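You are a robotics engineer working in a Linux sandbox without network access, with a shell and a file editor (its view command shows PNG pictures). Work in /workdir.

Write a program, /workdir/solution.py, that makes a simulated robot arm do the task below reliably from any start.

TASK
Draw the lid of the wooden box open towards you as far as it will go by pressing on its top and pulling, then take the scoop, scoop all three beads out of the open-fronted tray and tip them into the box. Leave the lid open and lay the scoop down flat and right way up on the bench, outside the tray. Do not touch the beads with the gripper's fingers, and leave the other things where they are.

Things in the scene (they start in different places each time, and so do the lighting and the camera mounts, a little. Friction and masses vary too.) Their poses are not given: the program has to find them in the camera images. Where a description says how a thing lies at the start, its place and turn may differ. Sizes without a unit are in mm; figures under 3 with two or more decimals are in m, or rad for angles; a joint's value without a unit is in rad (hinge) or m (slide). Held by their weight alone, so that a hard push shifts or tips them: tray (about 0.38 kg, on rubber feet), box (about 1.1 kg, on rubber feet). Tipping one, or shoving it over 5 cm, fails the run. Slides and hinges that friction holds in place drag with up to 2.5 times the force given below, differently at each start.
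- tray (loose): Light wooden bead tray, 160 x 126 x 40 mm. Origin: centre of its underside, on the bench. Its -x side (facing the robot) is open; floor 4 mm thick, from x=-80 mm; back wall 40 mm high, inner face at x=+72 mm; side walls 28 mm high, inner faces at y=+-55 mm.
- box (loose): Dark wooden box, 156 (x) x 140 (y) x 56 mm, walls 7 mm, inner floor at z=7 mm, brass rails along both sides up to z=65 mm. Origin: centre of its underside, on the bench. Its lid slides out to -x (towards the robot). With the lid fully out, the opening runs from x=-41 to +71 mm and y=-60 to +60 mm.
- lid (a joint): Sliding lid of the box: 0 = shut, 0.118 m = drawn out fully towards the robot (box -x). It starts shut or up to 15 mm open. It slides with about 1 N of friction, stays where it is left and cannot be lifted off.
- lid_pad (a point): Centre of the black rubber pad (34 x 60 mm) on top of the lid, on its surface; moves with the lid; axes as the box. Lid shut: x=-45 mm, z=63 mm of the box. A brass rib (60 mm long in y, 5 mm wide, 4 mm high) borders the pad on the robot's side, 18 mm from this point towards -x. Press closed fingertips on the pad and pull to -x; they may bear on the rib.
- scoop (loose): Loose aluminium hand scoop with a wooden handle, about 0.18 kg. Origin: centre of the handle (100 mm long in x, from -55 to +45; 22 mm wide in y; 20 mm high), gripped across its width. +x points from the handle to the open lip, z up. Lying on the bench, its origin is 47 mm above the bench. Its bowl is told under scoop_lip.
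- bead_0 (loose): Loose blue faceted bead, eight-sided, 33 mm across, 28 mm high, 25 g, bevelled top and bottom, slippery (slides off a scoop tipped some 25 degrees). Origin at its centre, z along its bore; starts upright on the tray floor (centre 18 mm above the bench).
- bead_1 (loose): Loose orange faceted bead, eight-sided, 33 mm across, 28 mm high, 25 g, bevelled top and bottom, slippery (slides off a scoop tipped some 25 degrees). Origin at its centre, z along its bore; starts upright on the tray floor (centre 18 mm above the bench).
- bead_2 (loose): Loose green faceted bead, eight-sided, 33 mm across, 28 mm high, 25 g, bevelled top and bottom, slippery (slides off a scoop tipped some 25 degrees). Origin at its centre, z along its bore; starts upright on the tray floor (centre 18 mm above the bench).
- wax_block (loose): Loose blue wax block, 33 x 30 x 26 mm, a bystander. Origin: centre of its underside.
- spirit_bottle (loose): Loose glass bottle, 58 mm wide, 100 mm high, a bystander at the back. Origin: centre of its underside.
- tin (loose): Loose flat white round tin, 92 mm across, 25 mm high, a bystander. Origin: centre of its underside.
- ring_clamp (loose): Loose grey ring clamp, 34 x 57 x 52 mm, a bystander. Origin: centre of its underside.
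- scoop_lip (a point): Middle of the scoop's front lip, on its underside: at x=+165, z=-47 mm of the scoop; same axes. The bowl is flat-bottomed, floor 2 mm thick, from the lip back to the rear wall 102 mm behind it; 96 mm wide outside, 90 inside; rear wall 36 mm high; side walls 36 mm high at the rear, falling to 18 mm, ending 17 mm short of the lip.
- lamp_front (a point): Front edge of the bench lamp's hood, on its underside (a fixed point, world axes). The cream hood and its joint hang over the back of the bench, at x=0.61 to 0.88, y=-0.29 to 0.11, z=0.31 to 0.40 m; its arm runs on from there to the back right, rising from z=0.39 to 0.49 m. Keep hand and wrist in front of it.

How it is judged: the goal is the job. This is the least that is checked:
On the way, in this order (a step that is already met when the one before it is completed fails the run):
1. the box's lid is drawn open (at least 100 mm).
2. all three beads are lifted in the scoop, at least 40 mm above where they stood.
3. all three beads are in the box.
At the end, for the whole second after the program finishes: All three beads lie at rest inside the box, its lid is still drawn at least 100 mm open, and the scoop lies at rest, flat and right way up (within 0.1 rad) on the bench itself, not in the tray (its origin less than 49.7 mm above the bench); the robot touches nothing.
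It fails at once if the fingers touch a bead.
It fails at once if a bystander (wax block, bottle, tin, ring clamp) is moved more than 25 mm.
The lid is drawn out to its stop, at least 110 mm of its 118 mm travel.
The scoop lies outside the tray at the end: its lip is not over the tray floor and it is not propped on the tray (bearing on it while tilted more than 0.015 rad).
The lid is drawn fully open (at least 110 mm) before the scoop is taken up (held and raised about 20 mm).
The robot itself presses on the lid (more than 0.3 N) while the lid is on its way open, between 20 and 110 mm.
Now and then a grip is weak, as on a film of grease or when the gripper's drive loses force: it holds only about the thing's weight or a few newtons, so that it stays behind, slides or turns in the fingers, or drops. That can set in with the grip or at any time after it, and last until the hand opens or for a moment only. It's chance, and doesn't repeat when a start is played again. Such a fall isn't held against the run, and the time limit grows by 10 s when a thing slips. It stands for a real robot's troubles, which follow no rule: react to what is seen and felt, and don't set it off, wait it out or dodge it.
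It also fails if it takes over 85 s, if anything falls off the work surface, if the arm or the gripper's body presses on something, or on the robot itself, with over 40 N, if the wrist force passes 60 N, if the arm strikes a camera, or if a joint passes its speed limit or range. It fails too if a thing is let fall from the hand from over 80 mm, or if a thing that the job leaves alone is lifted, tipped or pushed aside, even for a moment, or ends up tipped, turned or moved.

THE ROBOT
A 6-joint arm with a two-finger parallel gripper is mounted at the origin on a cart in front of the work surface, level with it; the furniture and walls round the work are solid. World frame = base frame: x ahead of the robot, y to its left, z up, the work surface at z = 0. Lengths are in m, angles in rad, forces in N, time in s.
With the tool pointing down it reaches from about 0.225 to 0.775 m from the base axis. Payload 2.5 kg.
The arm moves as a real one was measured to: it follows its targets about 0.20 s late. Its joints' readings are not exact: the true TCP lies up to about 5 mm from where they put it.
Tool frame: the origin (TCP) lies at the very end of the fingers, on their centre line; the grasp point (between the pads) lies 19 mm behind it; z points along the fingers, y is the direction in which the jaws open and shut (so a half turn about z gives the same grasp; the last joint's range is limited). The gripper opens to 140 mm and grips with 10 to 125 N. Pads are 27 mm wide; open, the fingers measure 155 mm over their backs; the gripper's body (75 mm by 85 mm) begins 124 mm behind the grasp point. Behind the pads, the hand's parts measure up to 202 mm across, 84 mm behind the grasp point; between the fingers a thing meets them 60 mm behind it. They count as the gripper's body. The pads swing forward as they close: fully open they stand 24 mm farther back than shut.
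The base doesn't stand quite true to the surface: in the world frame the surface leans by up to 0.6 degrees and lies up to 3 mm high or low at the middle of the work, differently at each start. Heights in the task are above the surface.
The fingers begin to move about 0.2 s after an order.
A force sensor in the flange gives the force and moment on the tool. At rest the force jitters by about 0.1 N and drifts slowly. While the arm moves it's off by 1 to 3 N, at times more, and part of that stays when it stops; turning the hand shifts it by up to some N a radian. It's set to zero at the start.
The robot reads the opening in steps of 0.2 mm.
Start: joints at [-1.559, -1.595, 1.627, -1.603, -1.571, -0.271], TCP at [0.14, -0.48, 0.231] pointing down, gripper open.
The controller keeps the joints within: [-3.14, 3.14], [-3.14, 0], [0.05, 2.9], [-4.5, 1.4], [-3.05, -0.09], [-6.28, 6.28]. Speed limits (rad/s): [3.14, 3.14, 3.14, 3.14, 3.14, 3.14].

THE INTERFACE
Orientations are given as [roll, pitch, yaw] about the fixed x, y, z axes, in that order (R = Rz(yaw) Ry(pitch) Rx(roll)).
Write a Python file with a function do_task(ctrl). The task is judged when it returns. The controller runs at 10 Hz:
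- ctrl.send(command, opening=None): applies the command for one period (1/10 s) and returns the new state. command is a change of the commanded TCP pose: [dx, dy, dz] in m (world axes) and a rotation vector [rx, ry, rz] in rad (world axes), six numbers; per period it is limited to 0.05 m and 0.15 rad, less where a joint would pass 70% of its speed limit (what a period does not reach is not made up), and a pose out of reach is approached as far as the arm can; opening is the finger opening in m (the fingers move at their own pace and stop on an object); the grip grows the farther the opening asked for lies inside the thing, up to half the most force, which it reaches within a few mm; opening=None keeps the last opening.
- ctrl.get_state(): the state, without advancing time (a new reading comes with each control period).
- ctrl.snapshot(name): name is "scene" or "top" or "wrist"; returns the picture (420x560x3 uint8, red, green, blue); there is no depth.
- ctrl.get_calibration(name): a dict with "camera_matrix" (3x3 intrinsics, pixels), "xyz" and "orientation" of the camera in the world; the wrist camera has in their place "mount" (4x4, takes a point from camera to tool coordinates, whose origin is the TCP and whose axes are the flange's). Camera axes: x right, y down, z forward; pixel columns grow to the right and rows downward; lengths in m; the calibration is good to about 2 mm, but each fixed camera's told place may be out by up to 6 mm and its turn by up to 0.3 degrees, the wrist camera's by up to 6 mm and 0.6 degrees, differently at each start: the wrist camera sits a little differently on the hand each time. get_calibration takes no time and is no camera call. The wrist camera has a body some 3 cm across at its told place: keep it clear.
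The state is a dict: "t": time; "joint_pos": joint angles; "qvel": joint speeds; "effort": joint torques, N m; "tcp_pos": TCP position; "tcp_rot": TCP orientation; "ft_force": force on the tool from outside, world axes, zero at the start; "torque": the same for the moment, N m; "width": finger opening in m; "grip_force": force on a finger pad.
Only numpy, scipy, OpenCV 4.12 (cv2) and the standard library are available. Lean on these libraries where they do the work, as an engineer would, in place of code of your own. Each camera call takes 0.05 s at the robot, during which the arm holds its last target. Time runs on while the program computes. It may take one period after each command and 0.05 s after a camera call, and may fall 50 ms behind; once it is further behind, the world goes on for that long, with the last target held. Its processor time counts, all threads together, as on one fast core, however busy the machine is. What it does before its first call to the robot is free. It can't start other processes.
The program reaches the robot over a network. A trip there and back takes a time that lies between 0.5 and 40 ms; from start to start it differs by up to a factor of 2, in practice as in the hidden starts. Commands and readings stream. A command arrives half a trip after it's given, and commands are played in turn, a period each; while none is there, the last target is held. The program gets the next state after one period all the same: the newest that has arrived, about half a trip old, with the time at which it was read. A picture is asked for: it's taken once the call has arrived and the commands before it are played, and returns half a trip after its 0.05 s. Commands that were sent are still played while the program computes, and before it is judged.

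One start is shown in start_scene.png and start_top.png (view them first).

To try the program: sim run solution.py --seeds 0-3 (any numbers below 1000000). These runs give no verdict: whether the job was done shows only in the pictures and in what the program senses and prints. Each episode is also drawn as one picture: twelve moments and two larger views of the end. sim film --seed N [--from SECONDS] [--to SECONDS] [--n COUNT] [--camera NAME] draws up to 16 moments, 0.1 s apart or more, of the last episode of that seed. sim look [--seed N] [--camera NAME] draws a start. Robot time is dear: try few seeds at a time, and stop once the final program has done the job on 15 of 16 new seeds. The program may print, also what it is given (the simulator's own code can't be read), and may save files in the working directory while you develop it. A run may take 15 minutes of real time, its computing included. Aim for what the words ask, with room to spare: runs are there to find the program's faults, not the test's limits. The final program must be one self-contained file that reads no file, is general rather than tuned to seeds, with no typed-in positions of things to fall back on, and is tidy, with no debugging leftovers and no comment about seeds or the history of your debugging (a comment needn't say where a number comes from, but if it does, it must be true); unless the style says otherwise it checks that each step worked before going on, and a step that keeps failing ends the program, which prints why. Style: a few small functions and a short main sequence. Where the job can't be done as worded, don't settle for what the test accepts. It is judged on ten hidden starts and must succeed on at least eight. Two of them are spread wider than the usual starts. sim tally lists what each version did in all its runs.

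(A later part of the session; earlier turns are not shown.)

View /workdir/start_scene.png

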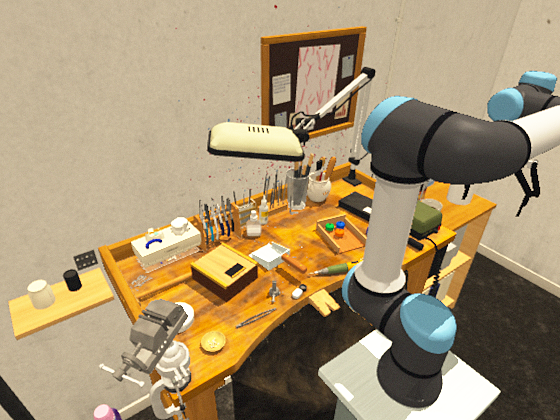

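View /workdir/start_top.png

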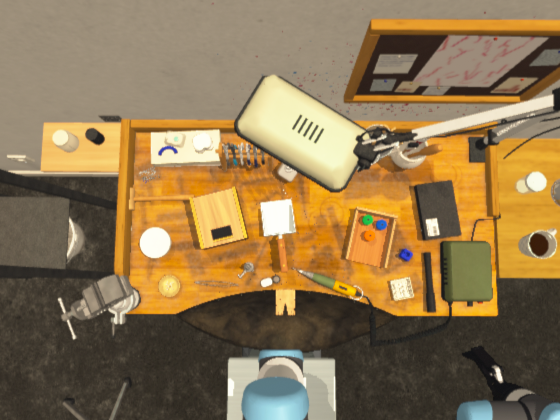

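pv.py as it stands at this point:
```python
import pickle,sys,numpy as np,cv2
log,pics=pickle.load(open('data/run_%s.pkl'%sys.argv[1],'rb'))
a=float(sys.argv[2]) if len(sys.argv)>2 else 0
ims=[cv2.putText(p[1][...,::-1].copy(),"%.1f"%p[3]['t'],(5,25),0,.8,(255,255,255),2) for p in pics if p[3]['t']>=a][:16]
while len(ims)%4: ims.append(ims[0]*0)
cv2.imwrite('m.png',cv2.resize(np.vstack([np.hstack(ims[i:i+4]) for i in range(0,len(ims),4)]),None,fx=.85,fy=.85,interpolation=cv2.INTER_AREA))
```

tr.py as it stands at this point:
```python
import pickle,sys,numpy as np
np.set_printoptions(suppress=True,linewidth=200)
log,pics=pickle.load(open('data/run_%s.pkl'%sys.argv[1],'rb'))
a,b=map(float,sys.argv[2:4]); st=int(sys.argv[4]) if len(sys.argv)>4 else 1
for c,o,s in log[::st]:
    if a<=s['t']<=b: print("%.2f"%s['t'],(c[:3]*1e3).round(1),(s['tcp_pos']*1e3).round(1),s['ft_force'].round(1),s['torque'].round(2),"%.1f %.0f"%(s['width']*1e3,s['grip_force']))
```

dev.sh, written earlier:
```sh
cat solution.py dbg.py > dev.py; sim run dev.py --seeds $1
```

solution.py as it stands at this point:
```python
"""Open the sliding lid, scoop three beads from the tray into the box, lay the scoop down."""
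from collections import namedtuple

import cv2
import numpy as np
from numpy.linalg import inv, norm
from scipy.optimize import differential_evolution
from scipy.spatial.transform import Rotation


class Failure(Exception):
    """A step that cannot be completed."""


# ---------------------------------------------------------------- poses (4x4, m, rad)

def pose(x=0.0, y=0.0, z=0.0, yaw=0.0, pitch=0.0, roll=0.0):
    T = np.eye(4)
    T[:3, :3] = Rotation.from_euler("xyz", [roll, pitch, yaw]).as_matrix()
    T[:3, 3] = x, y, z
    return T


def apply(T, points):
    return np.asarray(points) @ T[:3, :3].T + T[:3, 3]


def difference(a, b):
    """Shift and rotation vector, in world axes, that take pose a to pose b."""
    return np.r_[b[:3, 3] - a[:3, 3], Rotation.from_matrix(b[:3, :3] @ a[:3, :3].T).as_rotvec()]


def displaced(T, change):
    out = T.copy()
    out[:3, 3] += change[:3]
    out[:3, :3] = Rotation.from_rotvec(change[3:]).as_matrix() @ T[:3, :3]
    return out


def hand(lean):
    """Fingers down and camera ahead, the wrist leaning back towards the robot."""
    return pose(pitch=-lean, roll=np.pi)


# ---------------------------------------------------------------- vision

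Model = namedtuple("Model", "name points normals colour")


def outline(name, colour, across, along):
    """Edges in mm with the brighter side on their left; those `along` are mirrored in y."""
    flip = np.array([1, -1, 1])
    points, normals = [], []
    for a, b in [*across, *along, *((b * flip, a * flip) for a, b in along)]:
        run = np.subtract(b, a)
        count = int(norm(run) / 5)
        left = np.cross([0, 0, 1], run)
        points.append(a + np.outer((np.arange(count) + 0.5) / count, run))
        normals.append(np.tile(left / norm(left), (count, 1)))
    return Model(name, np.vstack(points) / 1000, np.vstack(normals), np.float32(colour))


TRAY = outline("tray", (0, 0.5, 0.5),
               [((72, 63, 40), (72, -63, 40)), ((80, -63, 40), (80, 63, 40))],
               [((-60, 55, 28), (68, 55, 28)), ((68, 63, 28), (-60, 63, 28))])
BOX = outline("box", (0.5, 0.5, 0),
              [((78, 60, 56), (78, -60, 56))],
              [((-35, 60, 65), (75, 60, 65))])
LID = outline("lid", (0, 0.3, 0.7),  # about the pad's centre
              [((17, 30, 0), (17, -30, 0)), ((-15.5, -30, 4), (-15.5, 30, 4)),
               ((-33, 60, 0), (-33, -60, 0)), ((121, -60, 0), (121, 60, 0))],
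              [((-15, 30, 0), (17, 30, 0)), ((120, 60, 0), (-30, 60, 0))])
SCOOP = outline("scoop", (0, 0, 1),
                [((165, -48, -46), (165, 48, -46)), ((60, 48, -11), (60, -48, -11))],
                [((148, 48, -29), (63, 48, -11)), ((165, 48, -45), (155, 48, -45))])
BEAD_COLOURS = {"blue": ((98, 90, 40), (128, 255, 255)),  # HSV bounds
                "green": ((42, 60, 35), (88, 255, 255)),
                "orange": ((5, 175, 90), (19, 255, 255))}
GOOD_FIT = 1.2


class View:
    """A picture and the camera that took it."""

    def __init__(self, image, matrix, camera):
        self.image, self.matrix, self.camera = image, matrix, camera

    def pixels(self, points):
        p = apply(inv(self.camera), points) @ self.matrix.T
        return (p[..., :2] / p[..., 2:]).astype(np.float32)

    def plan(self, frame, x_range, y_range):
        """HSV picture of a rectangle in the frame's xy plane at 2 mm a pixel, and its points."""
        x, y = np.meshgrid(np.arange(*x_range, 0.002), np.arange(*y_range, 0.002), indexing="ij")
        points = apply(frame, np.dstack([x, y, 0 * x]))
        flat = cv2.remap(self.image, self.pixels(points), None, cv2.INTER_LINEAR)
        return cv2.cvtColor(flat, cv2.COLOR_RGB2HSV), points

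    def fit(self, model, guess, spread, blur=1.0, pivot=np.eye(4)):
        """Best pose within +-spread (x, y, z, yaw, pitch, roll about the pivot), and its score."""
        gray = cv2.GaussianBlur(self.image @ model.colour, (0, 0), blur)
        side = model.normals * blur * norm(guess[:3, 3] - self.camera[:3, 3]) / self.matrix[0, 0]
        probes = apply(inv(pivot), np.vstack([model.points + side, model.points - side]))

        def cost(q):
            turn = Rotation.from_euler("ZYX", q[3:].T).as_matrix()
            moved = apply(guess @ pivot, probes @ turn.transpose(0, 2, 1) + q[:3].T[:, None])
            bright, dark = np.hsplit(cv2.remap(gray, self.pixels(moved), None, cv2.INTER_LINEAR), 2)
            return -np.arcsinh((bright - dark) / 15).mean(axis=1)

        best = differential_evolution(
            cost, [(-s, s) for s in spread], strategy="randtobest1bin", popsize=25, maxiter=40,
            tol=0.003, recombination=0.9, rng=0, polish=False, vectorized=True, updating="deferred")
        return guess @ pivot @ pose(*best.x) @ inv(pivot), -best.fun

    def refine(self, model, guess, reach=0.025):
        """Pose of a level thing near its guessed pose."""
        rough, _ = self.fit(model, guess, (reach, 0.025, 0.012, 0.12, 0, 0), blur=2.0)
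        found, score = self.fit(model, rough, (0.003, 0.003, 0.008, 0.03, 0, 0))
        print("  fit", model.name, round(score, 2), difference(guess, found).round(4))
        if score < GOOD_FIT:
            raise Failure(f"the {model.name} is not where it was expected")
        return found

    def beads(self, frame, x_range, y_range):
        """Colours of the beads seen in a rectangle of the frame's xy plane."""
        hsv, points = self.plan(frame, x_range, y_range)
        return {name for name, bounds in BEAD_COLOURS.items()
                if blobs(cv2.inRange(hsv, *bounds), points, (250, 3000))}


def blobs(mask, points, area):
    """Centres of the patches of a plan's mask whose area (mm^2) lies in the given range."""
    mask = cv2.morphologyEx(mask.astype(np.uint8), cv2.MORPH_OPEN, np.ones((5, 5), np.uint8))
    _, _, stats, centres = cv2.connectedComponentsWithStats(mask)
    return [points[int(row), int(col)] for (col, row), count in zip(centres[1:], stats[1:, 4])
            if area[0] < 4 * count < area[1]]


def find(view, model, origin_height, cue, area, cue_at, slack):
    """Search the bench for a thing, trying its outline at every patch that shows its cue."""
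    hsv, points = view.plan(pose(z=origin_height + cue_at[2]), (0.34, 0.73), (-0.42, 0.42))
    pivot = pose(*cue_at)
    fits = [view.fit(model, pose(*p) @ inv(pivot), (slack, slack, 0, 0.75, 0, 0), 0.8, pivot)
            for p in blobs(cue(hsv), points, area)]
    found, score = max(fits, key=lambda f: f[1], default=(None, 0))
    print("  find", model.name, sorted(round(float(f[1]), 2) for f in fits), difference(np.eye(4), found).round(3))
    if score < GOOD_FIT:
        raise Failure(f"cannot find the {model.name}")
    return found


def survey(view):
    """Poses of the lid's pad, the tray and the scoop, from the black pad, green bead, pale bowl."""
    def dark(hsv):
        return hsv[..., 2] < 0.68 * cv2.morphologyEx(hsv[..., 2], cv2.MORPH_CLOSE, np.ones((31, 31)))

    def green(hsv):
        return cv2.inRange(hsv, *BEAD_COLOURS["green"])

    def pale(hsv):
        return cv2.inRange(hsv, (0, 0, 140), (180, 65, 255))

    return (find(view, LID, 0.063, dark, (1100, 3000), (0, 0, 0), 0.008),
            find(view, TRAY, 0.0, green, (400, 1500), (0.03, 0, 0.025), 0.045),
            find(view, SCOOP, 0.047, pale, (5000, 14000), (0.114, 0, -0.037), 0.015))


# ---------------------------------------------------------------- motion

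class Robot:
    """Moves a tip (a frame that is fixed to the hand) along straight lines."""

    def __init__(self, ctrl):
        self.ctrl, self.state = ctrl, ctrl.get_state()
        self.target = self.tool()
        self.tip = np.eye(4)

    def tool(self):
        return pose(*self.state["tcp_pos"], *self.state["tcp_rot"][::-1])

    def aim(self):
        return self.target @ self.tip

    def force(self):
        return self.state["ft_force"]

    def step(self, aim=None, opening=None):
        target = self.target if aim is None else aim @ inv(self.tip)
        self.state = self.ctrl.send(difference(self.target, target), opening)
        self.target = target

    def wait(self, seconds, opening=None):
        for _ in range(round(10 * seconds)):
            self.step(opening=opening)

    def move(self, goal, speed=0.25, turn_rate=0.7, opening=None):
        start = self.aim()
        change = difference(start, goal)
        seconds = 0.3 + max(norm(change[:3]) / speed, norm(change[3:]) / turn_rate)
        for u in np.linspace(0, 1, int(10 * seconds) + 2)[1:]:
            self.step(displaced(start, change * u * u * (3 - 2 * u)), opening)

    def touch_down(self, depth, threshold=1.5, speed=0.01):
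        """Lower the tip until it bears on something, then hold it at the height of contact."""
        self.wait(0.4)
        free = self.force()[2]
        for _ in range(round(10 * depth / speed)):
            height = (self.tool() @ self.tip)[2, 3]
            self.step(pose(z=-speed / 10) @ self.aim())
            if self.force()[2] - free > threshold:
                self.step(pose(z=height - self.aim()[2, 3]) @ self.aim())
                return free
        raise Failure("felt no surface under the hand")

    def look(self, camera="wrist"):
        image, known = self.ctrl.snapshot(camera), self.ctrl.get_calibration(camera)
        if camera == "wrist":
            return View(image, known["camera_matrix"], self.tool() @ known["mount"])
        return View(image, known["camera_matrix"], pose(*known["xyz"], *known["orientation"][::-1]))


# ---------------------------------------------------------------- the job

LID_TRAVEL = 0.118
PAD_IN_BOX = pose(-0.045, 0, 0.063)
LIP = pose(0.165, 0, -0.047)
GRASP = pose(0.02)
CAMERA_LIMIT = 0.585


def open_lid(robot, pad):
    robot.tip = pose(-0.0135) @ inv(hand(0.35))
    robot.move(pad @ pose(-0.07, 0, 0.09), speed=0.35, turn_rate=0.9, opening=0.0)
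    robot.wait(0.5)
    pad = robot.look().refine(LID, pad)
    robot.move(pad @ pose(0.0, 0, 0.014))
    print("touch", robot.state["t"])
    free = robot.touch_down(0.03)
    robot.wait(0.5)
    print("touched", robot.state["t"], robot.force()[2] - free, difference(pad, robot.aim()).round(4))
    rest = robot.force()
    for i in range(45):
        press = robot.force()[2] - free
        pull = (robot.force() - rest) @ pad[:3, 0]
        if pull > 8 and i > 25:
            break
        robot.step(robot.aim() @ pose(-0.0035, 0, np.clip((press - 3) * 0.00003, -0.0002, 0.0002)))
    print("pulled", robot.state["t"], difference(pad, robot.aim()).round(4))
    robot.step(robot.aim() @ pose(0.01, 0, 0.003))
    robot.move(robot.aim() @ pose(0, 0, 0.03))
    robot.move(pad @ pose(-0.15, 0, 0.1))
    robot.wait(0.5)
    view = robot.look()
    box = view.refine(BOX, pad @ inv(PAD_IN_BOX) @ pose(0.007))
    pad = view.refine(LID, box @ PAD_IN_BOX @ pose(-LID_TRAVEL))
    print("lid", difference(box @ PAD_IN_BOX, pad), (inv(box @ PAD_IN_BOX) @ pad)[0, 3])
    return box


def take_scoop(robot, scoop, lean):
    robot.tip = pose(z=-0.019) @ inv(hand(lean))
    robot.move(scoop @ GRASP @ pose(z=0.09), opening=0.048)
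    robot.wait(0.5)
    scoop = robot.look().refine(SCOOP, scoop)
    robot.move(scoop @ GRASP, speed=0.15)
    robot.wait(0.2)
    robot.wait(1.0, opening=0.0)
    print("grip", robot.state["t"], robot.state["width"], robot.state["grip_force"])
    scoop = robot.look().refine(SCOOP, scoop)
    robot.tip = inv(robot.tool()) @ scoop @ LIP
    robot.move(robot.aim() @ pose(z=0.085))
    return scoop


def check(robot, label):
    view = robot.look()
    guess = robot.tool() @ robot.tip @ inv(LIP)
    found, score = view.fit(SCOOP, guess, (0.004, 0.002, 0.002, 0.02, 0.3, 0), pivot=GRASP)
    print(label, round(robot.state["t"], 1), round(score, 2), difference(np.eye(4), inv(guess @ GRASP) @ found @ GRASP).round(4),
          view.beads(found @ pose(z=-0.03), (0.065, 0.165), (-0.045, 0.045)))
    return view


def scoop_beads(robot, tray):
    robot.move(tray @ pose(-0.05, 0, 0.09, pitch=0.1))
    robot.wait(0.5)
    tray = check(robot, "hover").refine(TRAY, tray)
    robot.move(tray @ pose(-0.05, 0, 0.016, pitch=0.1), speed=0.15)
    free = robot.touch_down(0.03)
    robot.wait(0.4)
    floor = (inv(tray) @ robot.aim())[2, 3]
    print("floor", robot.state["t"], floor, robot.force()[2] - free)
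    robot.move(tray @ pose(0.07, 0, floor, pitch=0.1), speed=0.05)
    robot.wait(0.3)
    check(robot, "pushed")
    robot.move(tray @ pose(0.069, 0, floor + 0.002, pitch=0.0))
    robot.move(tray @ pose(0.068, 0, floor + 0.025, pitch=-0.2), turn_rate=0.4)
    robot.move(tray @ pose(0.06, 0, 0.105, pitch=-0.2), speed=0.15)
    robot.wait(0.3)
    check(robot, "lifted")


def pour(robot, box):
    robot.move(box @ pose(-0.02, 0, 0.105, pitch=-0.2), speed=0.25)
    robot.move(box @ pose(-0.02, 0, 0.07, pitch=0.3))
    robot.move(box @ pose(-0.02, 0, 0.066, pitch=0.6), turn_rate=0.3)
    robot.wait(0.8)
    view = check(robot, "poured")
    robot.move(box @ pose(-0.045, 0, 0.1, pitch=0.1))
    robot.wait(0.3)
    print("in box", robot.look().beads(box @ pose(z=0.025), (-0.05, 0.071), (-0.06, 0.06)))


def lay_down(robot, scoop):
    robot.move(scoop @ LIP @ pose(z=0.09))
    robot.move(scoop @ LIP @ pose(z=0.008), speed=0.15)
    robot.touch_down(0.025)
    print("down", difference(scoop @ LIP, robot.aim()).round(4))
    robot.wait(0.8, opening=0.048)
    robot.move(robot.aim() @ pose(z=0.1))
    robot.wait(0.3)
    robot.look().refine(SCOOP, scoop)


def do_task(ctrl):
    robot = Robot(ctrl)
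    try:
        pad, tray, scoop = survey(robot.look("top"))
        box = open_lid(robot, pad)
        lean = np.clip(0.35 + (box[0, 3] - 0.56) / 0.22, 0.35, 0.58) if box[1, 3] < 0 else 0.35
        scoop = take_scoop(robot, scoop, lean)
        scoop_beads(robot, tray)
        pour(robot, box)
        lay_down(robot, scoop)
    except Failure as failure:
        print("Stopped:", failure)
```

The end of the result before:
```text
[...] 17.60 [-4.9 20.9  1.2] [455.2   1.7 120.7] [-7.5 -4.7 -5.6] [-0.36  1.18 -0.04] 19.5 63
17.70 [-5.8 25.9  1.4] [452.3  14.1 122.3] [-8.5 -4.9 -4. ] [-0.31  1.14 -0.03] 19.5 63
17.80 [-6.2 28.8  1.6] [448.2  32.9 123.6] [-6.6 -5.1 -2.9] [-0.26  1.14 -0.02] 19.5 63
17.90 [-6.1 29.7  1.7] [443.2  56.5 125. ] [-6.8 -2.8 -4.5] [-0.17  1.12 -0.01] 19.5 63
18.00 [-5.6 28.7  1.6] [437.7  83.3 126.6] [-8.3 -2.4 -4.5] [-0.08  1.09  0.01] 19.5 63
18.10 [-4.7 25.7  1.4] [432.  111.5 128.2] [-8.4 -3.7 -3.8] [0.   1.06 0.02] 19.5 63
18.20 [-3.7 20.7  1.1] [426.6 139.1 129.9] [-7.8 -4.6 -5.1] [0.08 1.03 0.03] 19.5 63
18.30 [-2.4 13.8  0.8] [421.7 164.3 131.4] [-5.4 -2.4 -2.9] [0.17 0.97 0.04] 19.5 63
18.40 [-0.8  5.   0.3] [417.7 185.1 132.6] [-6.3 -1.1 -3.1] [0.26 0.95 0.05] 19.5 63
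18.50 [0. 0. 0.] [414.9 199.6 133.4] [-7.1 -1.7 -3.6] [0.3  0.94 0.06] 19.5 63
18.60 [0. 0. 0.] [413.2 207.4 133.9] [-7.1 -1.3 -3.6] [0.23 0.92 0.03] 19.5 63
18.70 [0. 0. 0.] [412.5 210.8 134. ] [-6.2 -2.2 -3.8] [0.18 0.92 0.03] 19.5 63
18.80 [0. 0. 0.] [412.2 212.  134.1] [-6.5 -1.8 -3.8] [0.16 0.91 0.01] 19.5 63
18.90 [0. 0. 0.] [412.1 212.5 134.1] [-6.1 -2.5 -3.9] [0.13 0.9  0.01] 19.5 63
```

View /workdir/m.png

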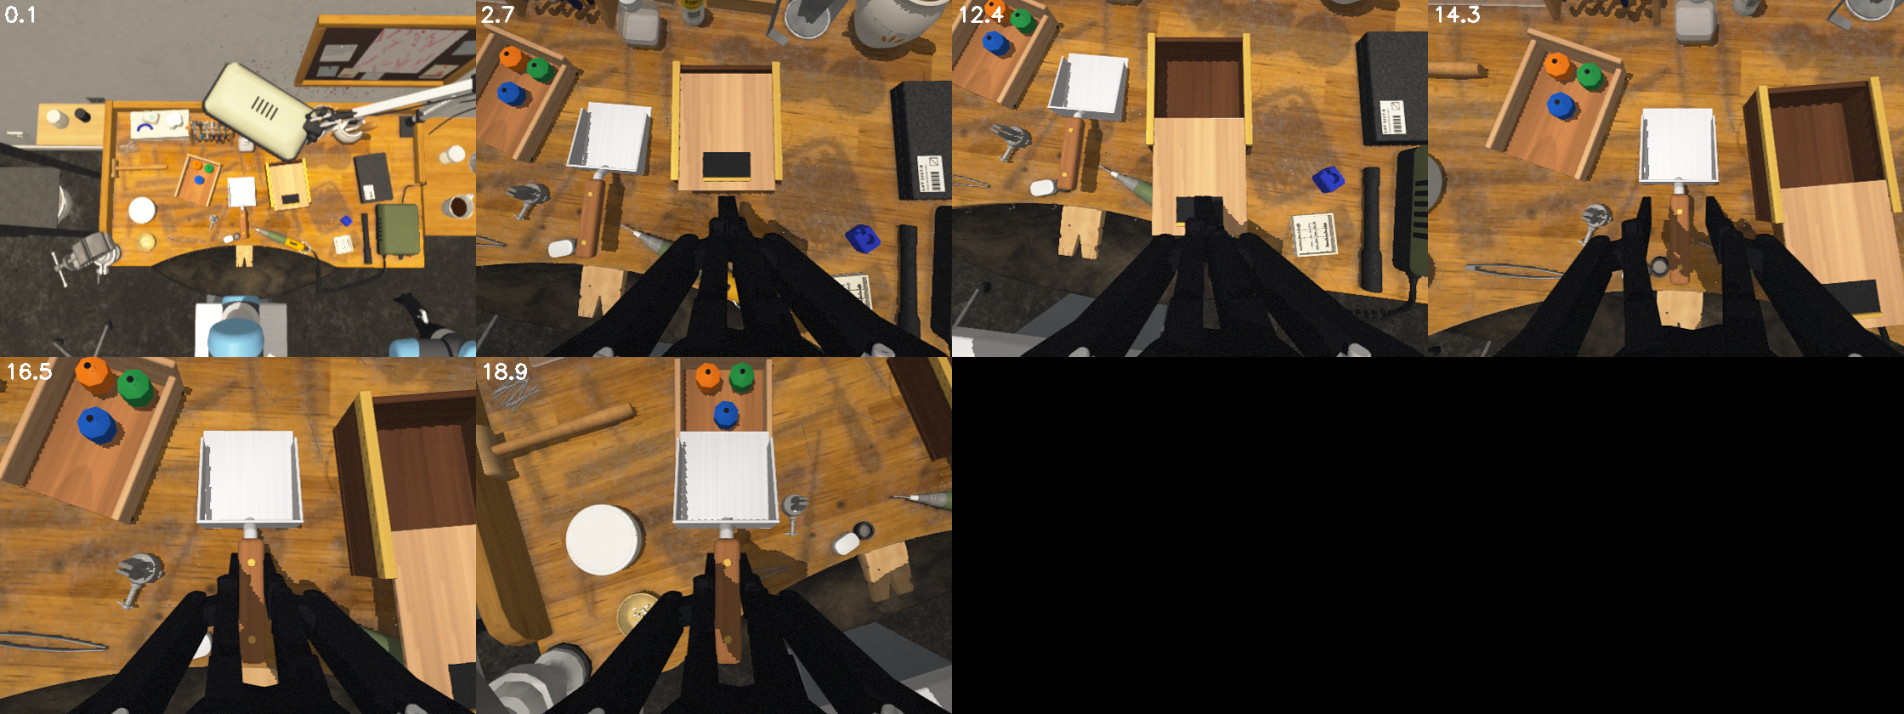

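```bash
cd /workdir; python3 - <<'E'
s=open('solution.py').read()
s=s.replace('''[((165, -48, -46), (165, 48, -46)), ((60, 48, -11), (60, -48, -11))],
                [((148, 48, -29), (63, 48, -11)), ((165, 48, -45), (155, 48, -45))])''','''[((165.5, -48, -46), (165.5, 48, -46)), ((59.5, 48, -11), (59.5, -48, -11))],
                [((148, 48.6, -29), (63, 48.6, -11)), ((165, 48.6, -45), (155, 48.6, -45))])''')
a=s.index('    def touch_down'); b=s.index('    def look')
s=s[:a]+'''    def moment(self):
        """Moment about the jaws' axis; it grows as a tip ahead of the flange is pushed up or forward."""
        return self.state["torque"] @ self.tool()[:3, 1]

    def touch_down(self, depth, speed=0.006):
        """Lower the tip until it bears on something, then hold it at the height of contact."""
        self.wait(0.4)
        free, moment = self.force()[2], self.moment()
        for _ in range(round(10 * depth / speed)):
            height = (self.tool() @ self.tip)[2, 3]
            self.step(pose(z=-speed / 10) @ self.aim())
            if self.force()[2] - free > 2.5 or self.moment() - moment > 0.15:
                self.step(pose(z=height - self.aim()[2, 3]) @ self.aim())
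                return free
        raise Failure("felt no surface under the hand")

'''+s[b:]
a=s.index('    pad = robot.look().refine(LID, pad)'); b=s.index('    robot.step(robot.aim() @ pose(0.01')
s=s[:a]+'''    view = robot.look()
    pad = view.refine(LID, pad)
    box, score = view.fit(BOX, pad @ inv(PAD_IN_BOX) @ pose(0.007), (0.012, 0, 0, 0, 0, 0))
    left = LID_TRAVEL + (inv(box @ PAD_IN_BOX) @ pad)[0, 3]
    print("left", left, score)
    robot.move(pad @ pose(0.0, 0, 0.01))
    free = robot.touch_down(0.025)
    robot.wait(0.2)
    print("touched", robot.state["t"], robot.force()[2] - free, difference(pad, robot.aim()).round(4))
    pulled, moments = 0, []
    while pulled < left + 0.028:
        stride = 0.004 if pulled < left - 0.002 else 0.001
        press = robot.force()[2] - free
        robot.step(robot.aim() @ pose(-stride, 0, np.clip((press - 2.5) * 0.00003, -0.0002, 0.0002)))
        pulled += stride
        moments.append(robot.moment())
        if pulled > left and moments[-1] - np.median(moments[-12:]) > 0.35:
            break
    print("pulled", robot.state["t"], pulled - left)
'''+s[b:]
s=s.replace("view.refine(BOX, pad @ inv(PAD_IN_BOX) @ pose(0.007))","view.refine(BOX, box)")
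s=s.replace('''    robot.move(tray @ pose(-0.05, 0, 0.09, pitch=0.1))
    robot.wait(0.5)
    tray = check(robot, "hover").refine(TRAY, tray)
    robot.move(tray @ pose(-0.05, 0, 0.016, pitch=0.1), speed=0.15)''','''    robot.move(tray @ pose(-0.05, 0, 0.09, pitch=0.1))
    robot.wait(0.3)
    check(robot, "hover")
    robot.move(tray @ pose(-0.05, 0, 0.012, pitch=0.1), speed=0.15)''')
s=s.replace('''        scoop = take_scoop''','''        robot.tip = inv(hand(lean))
        robot.move(tray @ pose(-0.07, 0, 0.13), speed=0.35)
        robot.wait(0.5)
        tray = robot.look().refine(TRAY, tray)
        scoop = take_scoop''')
s=s.replace("robot.wait(1.0, opening=0.0)","robot.wait(0.6, opening=0.0)")
open('solution.py','w').write(s)
E
time sh dev.sh 0-1
```

```text
seed 0: ran (42.58 s, 0.78 s of it while the program computed)
  peaks (forces smoothed over 0.04 s; joint_speed as a share of its limit): {'wrist_N': 8.64, 'joint_speed': 0.57}
  printed:
    key 408858
      find lid [0.22, 0.27, 1.63] [ 0.519 -0.168  0.063  0.     0.     0.129]
      find tray [1.74] [ 0.59   0.159  0.     0.     0.    -0.289]
      find scoop [1.09, 2.51] [ 0.436 -0.003  0.047  0.     0.     0.049]
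      fit lid 1.63 [-0.006  -0.0047  0.0022  0.      0.      0.001 ]
    left 0.1033701132256139 0.8453574180603027
    touched 6.25 0.7713796009613425 [ 0.      0.      0.0012 -0.     -0.      0.    ]
    pulled 10.25 0.014629886774386175
      fit box 2.32 [-0.0093 -0.0007  0.0019  0.      0.      0.0012]
      fit lid 1.75 [ 0.0061  0.0007  0.0003  0.      0.     -0.0009]
    lid [-0.11090385 -0.01472574  0.00033847  0.          0.         -0.00093637] -0.11187717498700789
      fit tray 1.64 [-0.0058 -0.0002  0.0052  0.      0.      0.002 ]
      fit scoop 2.48 [-0.005  -0.0035  0.0038  0.      0.      0.0003]
    grip 17.8833 0.019836 62.98467993736267
      fit scoop 2.42 [ 0.0013 -0.0005 -0.0003  0.      0.      0.0043]
    hover 20.1 2.27 [-0.0003 -0.0002 -0.0009  0.     -0.0041  0.0009] set()
    floor 23.6333 0.0041076671565262405 0.27682711243684155
    pushed 26.6 1.67 [-0.0002 -0.0007 -0.0019  0.0001 -0.0211  0.0064] {'green', 'orange', 'blue'}
    lifted 29.4 1.91 [-0.0002 -0.     -0.0007 -0.      0.0141  0.001 ] {'orange', 'blue'}
    poured 34.5 1.87 [-0.0006 -0.0001 -0.0002 -0.      0.0268  0.0033] set()
    in box {'orange', 'blue'}
    down [ 0.     0.     0.005 -0.    -0.     0.   ]
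      fit scoop 2.5 [-0.0021  0.0007  0.0002  0.      0.     -0.    ]
seed 1: ran (44.3 s, 0.95 s of it while the program computed)
  peaks (forces smoothed over 0.04 s; joint_speed as a share of its limit): {'wrist_N': 9.21, 'joint_speed': 0.58}
  printed:
    key 420729
      find lid [0.16, 0.26, 0.26, 0.27, 0.35, 1.69] [ 0.489 -0.184  0.063  0.     0.     0.173]
      find tray [1.72] [ 0.582  0.197  0.     0.     0.    -0.228]
      find scoop [1.07, 2.41] [0.49  0.027 0.047 0.    0.    0.098]
      fit lid 1.71 [ 0.0018 -0.0082  0.0003  0.      0.     -0.0043]
    left 0.10947393578848946 0.30558112263679504
    touched 6.275 2.2019901080518283 [-0.      0.      0.0017 -0.      0.     -0.    ]
    pulled 10.575 0.01452606421151062
      fit box 2.35 [-0.0032 -0.0007  0.0022  0.      0.      0.002 ]
      fit lid 1.77 [0.0011 0.0006 0.0005 0.     0.     0.0001]
    lid [-0.11519222 -0.01946469  0.00048896  0.          0.          0.00014255] -0.11682439169516629
      fit tray 1.74 [ 0.0055 -0.0026  0.0009  0.      0.      0.0004]
      fit scoop 2.34 [ 0.005  -0.0055 -0.0017  0.      0.      0.0001]
    grip 18.3667 0.020007 63.22551110927634
      fit scoop 2.24 [ 0.0008  0.0047  0.0009  0.      0.     -0.0111]
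    hover 20.7 2.17 [ 0.0001 -0.0002  0.0007 -0.      0.0098  0.0013] set()
    floor 24.3 0.0034408940759976534 0.991645176750013
    pushed 27.4 1.67 [ 0.     -0.0002  0.0011 -0.      0.0153  0.0012] {'blue', 'orange', 'green'}
    lifted 30.1 1.69 [ 0.0002 -0.0003  0.0013 -0.      0.014   0.0026] {'blue', 'orange', 'green'}
    poured 35.3 2.04 [-0.0002  0.0002  0.0009 -0.0001  0.0208  0.0129] set()
    in box {'blue', 'orange', 'green'}
    down [ 0.     -0.      0.0023  0.     -0.     -0.    ]
      fit scoop 2.32 [-0.0018 -0.0001 -0.0001  0.      0.      0.0123]
seed 0 drawn, picture: /workdir/pics/film_28_0.png
seed 1 drawn, picture: /workdir/pics/film_28_1.png
2 run

real	1m16.288s
user	0m0.033s
sys	0m0.013s
```

```bash
cd /workdir; python3 pv.py 408858 10; python3 tr.py 408858 8.6 10.6; python3 tr.py 408858 22.6 29.4; echo; python3 tr.py 420729 24.2 28.5
```

View /workdir/m.png

```text
8.65 [-4.  -0.5 -0. ] [ 439.8 -182.5   70.6] [-5.6 -3.8  0.1] [0.32 0.06 0.16] -0.0 2
8.75 [-4.  -0.5 -0. ] [ 435.8 -183.    70.6] [-4.8 -2.4  0.4] [0.33 0.05 0.17] -0.0 2
8.85 [-4.  -0.5 -0. ] [ 431.8 -183.6   70.6] [-5.9 -2.2  0.1] [0.35 0.06 0.18] -0.0 2
8.95 [-1.  -0.1 -0. ] [ 427.9 -184.1   70.7] [-6.9 -3.3  0.5] [0.34 0.08 0.18] -0.0 2
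9.05 [-1.  -0.1  0. ] [ 424.7 -184.6   70.7] [-6.5 -3.5  0.9] [0.32 0.06 0.17] -0.0 2
9.15 [-1.  -0.1  0. ] [ 422.8 -184.8   70.6] [-5.6 -2.8  1.2] [0.33 0.04 0.17] -0.0 2
9.25 [-1.  -0.1  0. ] [ 421.4 -185.    70.6] [-5.8 -2.9  1.5] [0.33 0.03 0.17] -0.0 2
9.35 [-1.  -0.1  0. ] [ 420.3 -185.1   70.7] [-5.1 -2.8  1.2] [0.32 0.01 0.16] -0.0 2
9.45 [-1.  -0.1  0. ] [ 419.2 -185.2   70.7] [-5.6 -2.8  1.1] [0.3  0.04 0.16] -0.0 2
9.55 [-1.  -0.1  0. ] [ 418.2 -185.3   70.6] [-5.4 -3.   0.6] [0.28 0.05 0.15] -0.0 2
9.65 [-1.  -0.1  0. ] [ 417.2 -185.5   70.7] [-5.5 -3.6  0.9] [0.26 0.07 0.15] -0.0 2
9.75 [-1.  -0.1  0. ] [ 416.2 -185.6   70.7] [-5.7 -3.7  0.6] [0.25 0.07 0.15] -0.0 2
9.85 [-1.  -0.1  0. ] [ 415.2 -185.8   70.7] [-5.3 -3.2  1.1] [0.26 0.06 0.14] -0.0 2
9.95 [-1.  -0.1  0. ] [ 414.1 -185.9   70.7] [-5.6 -3.3  1. ] [0.25 0.07 0.14] -0.0 2
10.05 [-1.  -0.1  0. ] [ 413.2 -186.    70.7] [-5.9 -3.   0.5] [0.25 0.09 0.15] -0.0 2
10.15 [-1.  -0.1  0. ] [ 412.2 -186.1   70.7] [-5.3 -2.6  0.5] [0.26 0.07 0.15] -0.0 2
10.25 [-1.  -0.1  0. ] [ 411.4 -186.3   70.9] [-2.5 -3.6 -1.3] [ 0.   -0.79  0.02] 0.0 2
10.35 [9.9 1.3 3. ] [ 410.5 -186.4   70.9] [-2.9 -4.3 -1.6] [-0.06 -0.62  0.01] 0.0 2
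10.45 [0.  0.  3.1] [ 411.9 -186.2   71.3] [-7.9 -3.8 -3. ] [-0.25  0.96  0.04] 0.0 0
10.55 [0.  0.  7.4] [ 415.3 -185.7   73.4] [-7.5 -4.4 -2.3] [-0.24  0.91  0.03] 0.0 0
22.63 [ 0.   0.  -0.6] [406.1 212.2  55.3] [-6.4 -2.1 -3.4] [0.17 0.92 0.01] 19.8 62
22.73 [ 0.   0.  -0.6] [406.1 212.3  54.8] [-6.3 -1.8 -3.2] [0.15 0.92 0.01] 19.8 62
22.83 [ 0.   0.  -0.6] [406.1 212.3  54.1] [-5.8 -1.4 -3.2] [0.17 0.91 0.01] 19.8 62
22.93 [ 0.   0.  -0.6] [406.1 212.2  53.6] [-6.4 -1.3 -3.2] [0.17 0.92 0.01] 19.8 62
23.03 [ 0.   0.  -0.6] [406.1 212.2  52.9] [-6.5 -2.1 -2.9] [0.15 0.92 0.01] 19.8 62
23.13 [ 0.   0.  -0.6] [406.2 212.3  52.4] [-6.3 -2.2 -1.9] [ 0.12  0.78 -0.01] 19.8 63
23.23 [0.  0.  1.7] [406.3 212.3  51.9] [-7.1 -2.  -0.9] [ 0.11  0.67 -0.  ] 19.8 63
23.33 [0. 0. 0.] [406.3 212.3  52. ] [-6.2 -1.9 -1.7] [0.1  0.51 0.01] 19.8 63
23.43 [0. 0. 0.] [406.3 212.2  52.4] [-6.2 -1.9 -2.4] [0.13 0.71 0.01] 19.8 63
23.53 [0. 0. 0.] [406.2 212.3  52.6] [-6.3 -1.7 -2.9] [0.16 0.79 0.02] 19.8 63
23.63 [0. 0. 0.] [406.2 212.3  52.7] [-6.2 -2.2 -3. ] [0.15 0.82 0.02] 19.8 63
23.73 [ 0.5 -0.1 -0. ] [406.2 212.2  52.7] [-6.5 -2.2 -3. ] [0.15 0.83 0.01] 19.8 63
23.83 [ 1.3 -0.4  0. ] [406.3 212.2  52.7] [-6.4 -2.2 -2.9] [0.14 0.89 0.01] 19.8 63
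23.93 [ 2.1 -0.6  0. ] [406.8 212.1  52.7] [-6.3 -2.  -3.3] [0.17 0.9  0.02] 19.8 63
24.03 [ 2.9 -0.9  0. ] [408.  211.7  52.8] [-6.8 -2.  -3.7] [0.16 0.91 0.02] 19.8 63
24.13 [ 3.5 -1.   0. ] [409.9 211.2  52.7] [-6.5 -1.8 -3.4] [0.16 0.91 0.02] 19.8 63
24.23 [ 4.1 -1.2  0. ] [412.6 210.4  52.7] [-6.  -1.9 -3.2] [0.16 0.89 0.01] 19.8 63
24.33 [ 4.7 -1.4  0. ] [416.  209.4  52.8] [-6.9 -2.6 -2.7] [0.15 0.92 0.01] 19.8 63
24.43 [ 5.1 -1.5  0. ] [419.9 208.2  52.7] [-7.1 -2.5 -2.8] [0.15 0.93 0.02] 19.8 63
24.53 [ 5.5 -1.6  0. ] [424.4 206.9  52.7] [-7.1 -2.1 -2.8] [0.17 0.94 0.03] 19.8 63
24.63 [ 5.8 -1.7  0. ] [429.3 205.5  52.7] [-6.9 -1.4 -3.5] [0.18 0.93 0.03] 19.8 63
24.73 [ 6.1 -1.8  0. ] [434.7 203.9  52.7] [-8.1 -2.1 -3.3] [0.17 0.95 0.02] 19.8 63
24.83 [ 6.3 -1.8  0. ] [440.4 202.2  52.8] [-6.6 -1.6 -3.9] [0.16 0.93 0.01] 19.8 63
24.93 [ 6.4 -1.9  0. ] [446.4 200.4  52.7] [-6.8 -1.3 -3.8] [0.16 0.93 0.02] 19.8 63
25.03 [ 6.4 -1.9  0. ] [452.5 198.6  52.7] [-6.3 -2.1 -4.5] [0.16 0.95 0.01] 19.8 63
25.13 [ 6.4 -1.9  0. ] [458.8 196.8  52.7] [-6.6 -2.1 -3.7] [0.17 0.95 0.01] 19.8 63
25.23 [ 6.3 -1.8  0. ] [465.1 194.9  52.7] [-6.3 -3.2 -3.2] [0.16 0.96 0.01] 19.8 63
25.33 [ 6.1 -1.8  0. ] [471.4 193.   52.7] [-7.5 -2.  -3.6] [0.17 0.96 0.02] 19.8 63
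25.43 [ 5.8 -1.7  0. ] [477.7 191.2  52.7] [-7.1 -1.6 -3.3] [0.21 1.   0.04] 19.8 63
25.53 [ 5.5 -1.6  0. ] [483.7 189.4  52.7] [-7.2 -2.4 -3.2] [0.21 1.07 0.02] 19.8 63
25.63 [ 5.1 -1.5  0. ] [489.6 187.7  52.7] [-7.  -2.2 -3.4] [0.2  0.98 0.03] 19.8 63
25.73 [ 4.7 -1.4  0. ] [495.1 186.   52.7] [-7.8 -1.3 -2.6] [0.19 0.94 0.02] 19.8 63
25.83 [ 4.1 -1.2  0. ] [500.3 184.5  52.7] [-8.1 -1.7 -2.3] [0.35 1.41 0.  ] 19.8 63
25.93 [ 3.5 -1.   0. ] [505.  183.1  52.7] [-7.  -2.2 -2.9] [0.23 1.08 0.01] 19.8 63
26.03 [ 2.9 -0.9  0. ] [509.2 181.9  52.6] [-8.5 -1.5 -1.9] [ 0.43  1.45 -0.02] 19.8 63
26.13 [ 2.1 -0.6  0. ] [512.8 180.8  52.6] [-8.3 -1.8 -2.9] [ 0.39  1.41 -0.02] 19.8 63
26.23 [ 1.3 -0.4  0. ] [515.9 180.   52.7] [-8.9 -1.7 -2.9] [ 0.38  1.42 -0.03] 19.8 63
26.33 [ 0.5 -0.1  0. ] [518.2 179.3  52.6] [-8.6 -1.8 -2.8] [ 0.37  1.42 -0.02] 19.8 63
26.43 [0. 0. 0.] [519.7 178.8  52.6] [-8.9 -2.1 -2.7] [ 0.37  1.43 -0.04] 19.8 63
26.53 [0. 0. 0.] [520.5 178.5  52.6] [-8.8 -1.6 -2.6] [ 0.37  1.43 -0.03] 19.8 63
26.63 [0. 0. 0.] [520.9 178.5  52.7] [-9.1 -1.6 -2.9] [ 0.38  1.45 -0.04] 19.8 63
26.87 [-0.5  0.2 -1.2] [521.  178.4  52.6] [-9.3 -2.  -2.7] [ 0.32  1.46 -0.06] 19.8 63
26.97 [-1.2  0.4 -2.9] [521.  178.4  52.3] [-8.7 -1.8 -2.7] [ 0.37  1.41 -0.02] 19.8 63
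27.07 [-1.3  0.4 -3.5] [520.5 178.5  51. ] [-6.2 -2.  -4.1] [ 0.29  1.24 -0.02] 19.8 63
27.17 [-1.   0.3 -2.9] [519.6 178.8  48.5] [-6.4 -2.  -3.9] [0.28 1.21 0.03] 19.8 62
27.27 [-0.4  0.1 -1.2] [518.5 179.2  45.6] [-5.5 -2.1 -4.7] [0.26 1.25 0.01] 19.8 62
27.37 [-0.2  0.1 -0.2] [517.5 179.4  43.1] [-6.2 -2.3 -5.1] [ 0.27  1.31 -0.01] 19.8 62
27.47 [-0.6  0.2 -0.5] [516.8 179.5  41.5] [-6.2 -1.7 -3.9] [0.3  1.34 0.01] 19.8 62
27.57 [-0.7  0.2 -0.7] [516.5 179.7  40.9] [-5.8 -1.9 -4.1] [0.3  1.33 0.01] 19.8 62
27.67 [-0.8  0.2 -0.8] [516.  179.8  40.3] [-6.1 -2.  -4.9] [ 0.29  1.38 -0.  ] 19.8 62
27.77 [-0.7  0.2 -0.9] [515.4 180.   39.5] [-5.8 -2.2 -4.5] [ 0.3   1.44 -0.02] 19.8 62
27.87 [-0.5  0.1 -0.9] [514.8 180.3  38.6] [-5.9 -2.6 -4.8] [ 0.34  1.52 -0.  ] 19.8 62
27.97 [-0.3  0.1 -0.7] [514.1 180.5  37.7] [-5.9 -2.9 -5.3] [ 0.35  1.62 -0.02] 19.8 62
28.07 [-0.2  0.  -0.5] [513.6 180.6  36.8] [-5.2 -2.3 -5. ] [ 0.39  1.67 -0.02] 19.8 62
28.17 [-0.   0.  -0.2] [513.2 180.7  36.1] [-5.  -1.5 -5.8] [ 0.42  1.76 -0.02] 19.8 62
28.27 [-0.3  0.1  2.6] [512.8 180.8  35.7] [-6.1 -2.2 -6.3] [ 0.42  1.83 -0.02] 19.8 62
28.37 [-0.7  0.2  7. ] [512.6 180.8  36.2] [-5.3 -2.1 -5.7] [ 0.44  1.83 -0.02] 19.8 62
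28.47 [-1.   0.3 10.1] [512.1 180.9  39. ] [-5.5 -2.5 -7. ] [ 0.44  1.89 -0.04] 19.8 62
28.57 [-1.2  0.4 12. ] [511.6 181.1  45. ] [-5. -3. -7.] [ 0.41  1.84 -0.04] 19.8 62
28.67 [-1.3  0.4 12.6] [510.8 181.4  53.9] [-4.9 -2.2 -6.2] [ 0.42  1.8  -0.02] 19.8 63
28.77 [-1.2  0.4 12. ] [509.9 181.7  64.8] [-5.8 -2.8 -6.1] [ 0.39  1.75 -0.02] 19.8 63
28.87 [-1.   0.3 10.1] [508.8 182.1  76.5] [-6.4 -2.4 -5.8] [ 0.38  1.75 -0.03] 19.8 63
28.97 [-0.7  0.2  7. ] [507.7 182.4  88. ] [-4.6 -1.5 -5. ] [ 0.41  1.83 -0.02] 19.8 63
29.07 [-0.3  0.1  2.6] [506.7 182.8  97.9] [-4.7 -2.5 -5. ] [ 0.37  1.71 -0.03] 19.8 63
29.17 [0. 0. 0.] [505.9 183.  105. ] [-4.7 -3.1 -5.5] [ 0.37  1.71 -0.03] 19.8 63
29.27 [0. 0. 0.] [505.4 183.  108.8] [-5.2 -2.6 -5.7] [ 0.38  1.71 -0.02] 19.8 63
29.37 [0. 0. 0.] [505.2 183.  110.4] [-5.3 -2.5 -5.7] [ 0.38  1.73 -0.02] 19.8 63

24.20 [0. 0. 0.] [405.3 232.3  46.5] [1.2 5.  0.3] [0.16 0.4  0.1 ] 20.0 63
24.30 [0. 0. 0.] [405.2 232.3  46.5] [1.4 4.9 0.2] [0.16 0.43 0.09] 20.0 63
24.40 [ 0.4 -0.1  0. ] [405.2 232.3  46.6] [ 1.3  5.1 -0.1] [0.17 0.46 0.09] 20.0 63
24.50 [ 1.3 -0.3  0. ] [405.4 232.2  46.6] [0.7 5.2 0.1] [0.16 0.61 0.08] 20.0 63
24.60 [ 2.  -0.5  0. ] [406.  232.1  46.6] [0.4 5.2 0. ] [0.19 0.61 0.09] 20.0 63
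24.70 [ 2.7 -0.6  0. ] [407.2 231.9  46.6] [0.5 5.8 0.1] [0.18 0.61 0.1 ] 20.0 63
24.80 [ 3.4 -0.8  0. ] [409.2 231.4  46.6] [ 0.3  5.5 -0.2] [0.18 0.62 0.09] 20.0 63
24.90 [ 4.  -0.9  0. ] [411.8 230.8  46.6] [ 0.7  5.1 -0.4] [0.18 0.62 0.09] 20.0 63
25.00 [ 4.5 -1.   0. ] [415.1 230.   46.5] [ 1.   4.9 -0.4] [0.18 0.64 0.09] 20.0 63
25.10 [ 4.9 -1.1  0. ] [418.9 229.2  46.6] [1.3 5.3 0. ] [0.18 0.65 0.11] 20.0 63
25.20 [ 5.3 -1.2  0. ] [423.3 228.1  46.5] [0.6 5.3 0.1] [0.18 0.64 0.09] 20.0 63
25.30 [ 5.6 -1.3  0. ] [428.1 227.   46.5] [ 0.8  5.4 -0.1] [0.18 0.65 0.09] 20.0 63
25.40 [ 5.9 -1.4  0. ] [433.3 225.8  46.5] [ 0.1  5.  -0.1] [0.17 0.66 0.09] 20.0 63
25.50 [ 6.1 -1.4  0. ] [438.8 224.5  46.5] [ 0.4  5.  -1.3] [0.18 0.67 0.09] 20.0 63
25.60 [ 6.2 -1.4  0. ] [444.6 223.2  46.5] [ 0.5  5.1 -0.6] [0.17 0.67 0.09] 20.0 63
25.70 [ 6.3 -1.4  0. ] [450.6 221.9  46.5] [ 1.7  5.1 -1.1] [0.17 0.67 0.11] 20.0 63
25.80 [ 6.3 -1.4  0. ] [456.8 220.4  46.5] [-0.   5.3 -0.9] [0.19 0.71 0.09] 20.0 63
25.90 [ 6.2 -1.4  0. ] [462.9 219.   46.5] [ 0.6  5.8 -1.2] [0.18 0.71 0.08] 20.0 63
26.00 [ 6.1 -1.4  0. ] [469.1 217.5  46.5] [ 0.4  5.  -0.3] [0.18 0.73 0.08] 20.0 63
26.10 [ 5.9 -1.4  0. ] [475.3 216.1  46.5] [ 1.2  5.1 -1. ] [0.17 0.77 0.07] 20.0 63
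26.20 [ 5.6 -1.3  0. ] [481.3 214.7  46.4] [ 0.7  6.  -1.2] [0.26 0.83 0.12] 20.0 63
26.30 [ 5.3 -1.2  0. ] [487.1 213.4  46.4] [ 0.9  4.6 -1.1] [0.19 0.75 0.08] 20.0 63
26.40 [ 4.9 -1.1  0. ] [492.7 212.   46.4] [ 0.2  4.8 -1.7] [0.19 0.77 0.08] 20.0 63
26.50 [ 4.5 -1.   0. ] [498.  210.8  46.4] [ 0.6  5.2 -2.2] [0.2  0.79 0.09] 20.0 63
26.60 [ 4.  -0.9  0. ] [502.8 209.8  46.3] [-1.6  6.  -0.5] [0.35 1.34 0.08] 20.0 63
26.70 [ 3.4 -0.8  0. ] [507.3 208.7  46.3] [-0.5  5.2 -0.9] [0.24 0.92 0.09] 20.0 63
26.80 [ 2.7 -0.6  0. ] [511.3 207.8  46.4] [-0.4  4.6 -0.4] [0.25 0.91 0.09] 20.0 63
26.90 [ 2.  -0.5  0. ] [514.7 207.   46.4] [-0.2  5.6 -0.2] [0.25 0.91 0.09] 20.0 63
27.00 [ 1.3 -0.3  0. ] [517.4 206.3  46.3] [ 0.1  5.3 -1. ] [0.25 0.92 0.09] 20.0 63
27.10 [ 0.4 -0.1  0. ] [519.5 205.9  46.3] [-0.1  5.  -1. ] [0.31 0.96 0.12] 20.0 63
27.20 [0. 0. 0.] [520.8 205.6  46.3] [-0.   4.9 -0.9] [0.29 0.98 0.11] 20.0 63
27.30 [0. 0. 0.] [521.4 205.4  46.4] [-0.1  5.1 -1.4] [0.3  0.98 0.1 ] 20.0 63
27.40 [0. 0. 0.] [521.7 205.3  46.3] [-0.   5.3 -1.3] [0.27 0.97 0.09] 20.0 63
27.57 [-0.5  0.1 -1.2] [521.8 205.3  46.3] [ 0.1  5.2 -1.3] [0.25 0.96 0.08] 20.0 63
27.68 [-1.2  0.3 -2.9] [521.7 205.3  45.8] [ 0.8  4.7 -1.2] [0.26 0.94 0.11] 20.0 63
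27.77 [-1.3  0.3 -3.5] [521.3 205.4  44.4] [ 0.7  5.  -0.9] [0.22 0.91 0.09] 20.0 63
27.88 [-1.   0.2 -2.9] [520.3 205.7  41.8] [ 0.7  5.1 -1.8] [0.22 0.98 0.09] 20.0 63
27.98 [-0.4  0.1 -1.2] [519.2 205.9  38.8] [ 0.4  5.1 -1.2] [0.24 1.07 0.09] 20.0 63
28.07 [-0.2  0.1 -0.2] [518.2 206.1  36.4] [ 1.2  5.  -1.4] [0.25 1.11 0.08] 20.0 63
28.18 [-0.6  0.1 -0.5] [517.7 206.2  35.2] [ 0.9  5.1 -1.4] [0.25 1.11 0.09] 20.0 63
28.27 [-0.7  0.2 -0.7] [517.3 206.3  34.5] [ 1.1  4.1 -1.1] [0.25 1.12 0.08] 20.0 63
28.38 [-0.7  0.2 -0.8] [516.8 206.5  33.8] [ 1.1  4.4 -1.1] [0.26 1.17 0.08] 20.0 63
28.48 [-0.6  0.1 -0.9] [516.2 206.6  33. ] [ 1.3  4.7 -0.2] [0.27 1.23 0.08] 20.0 63
```

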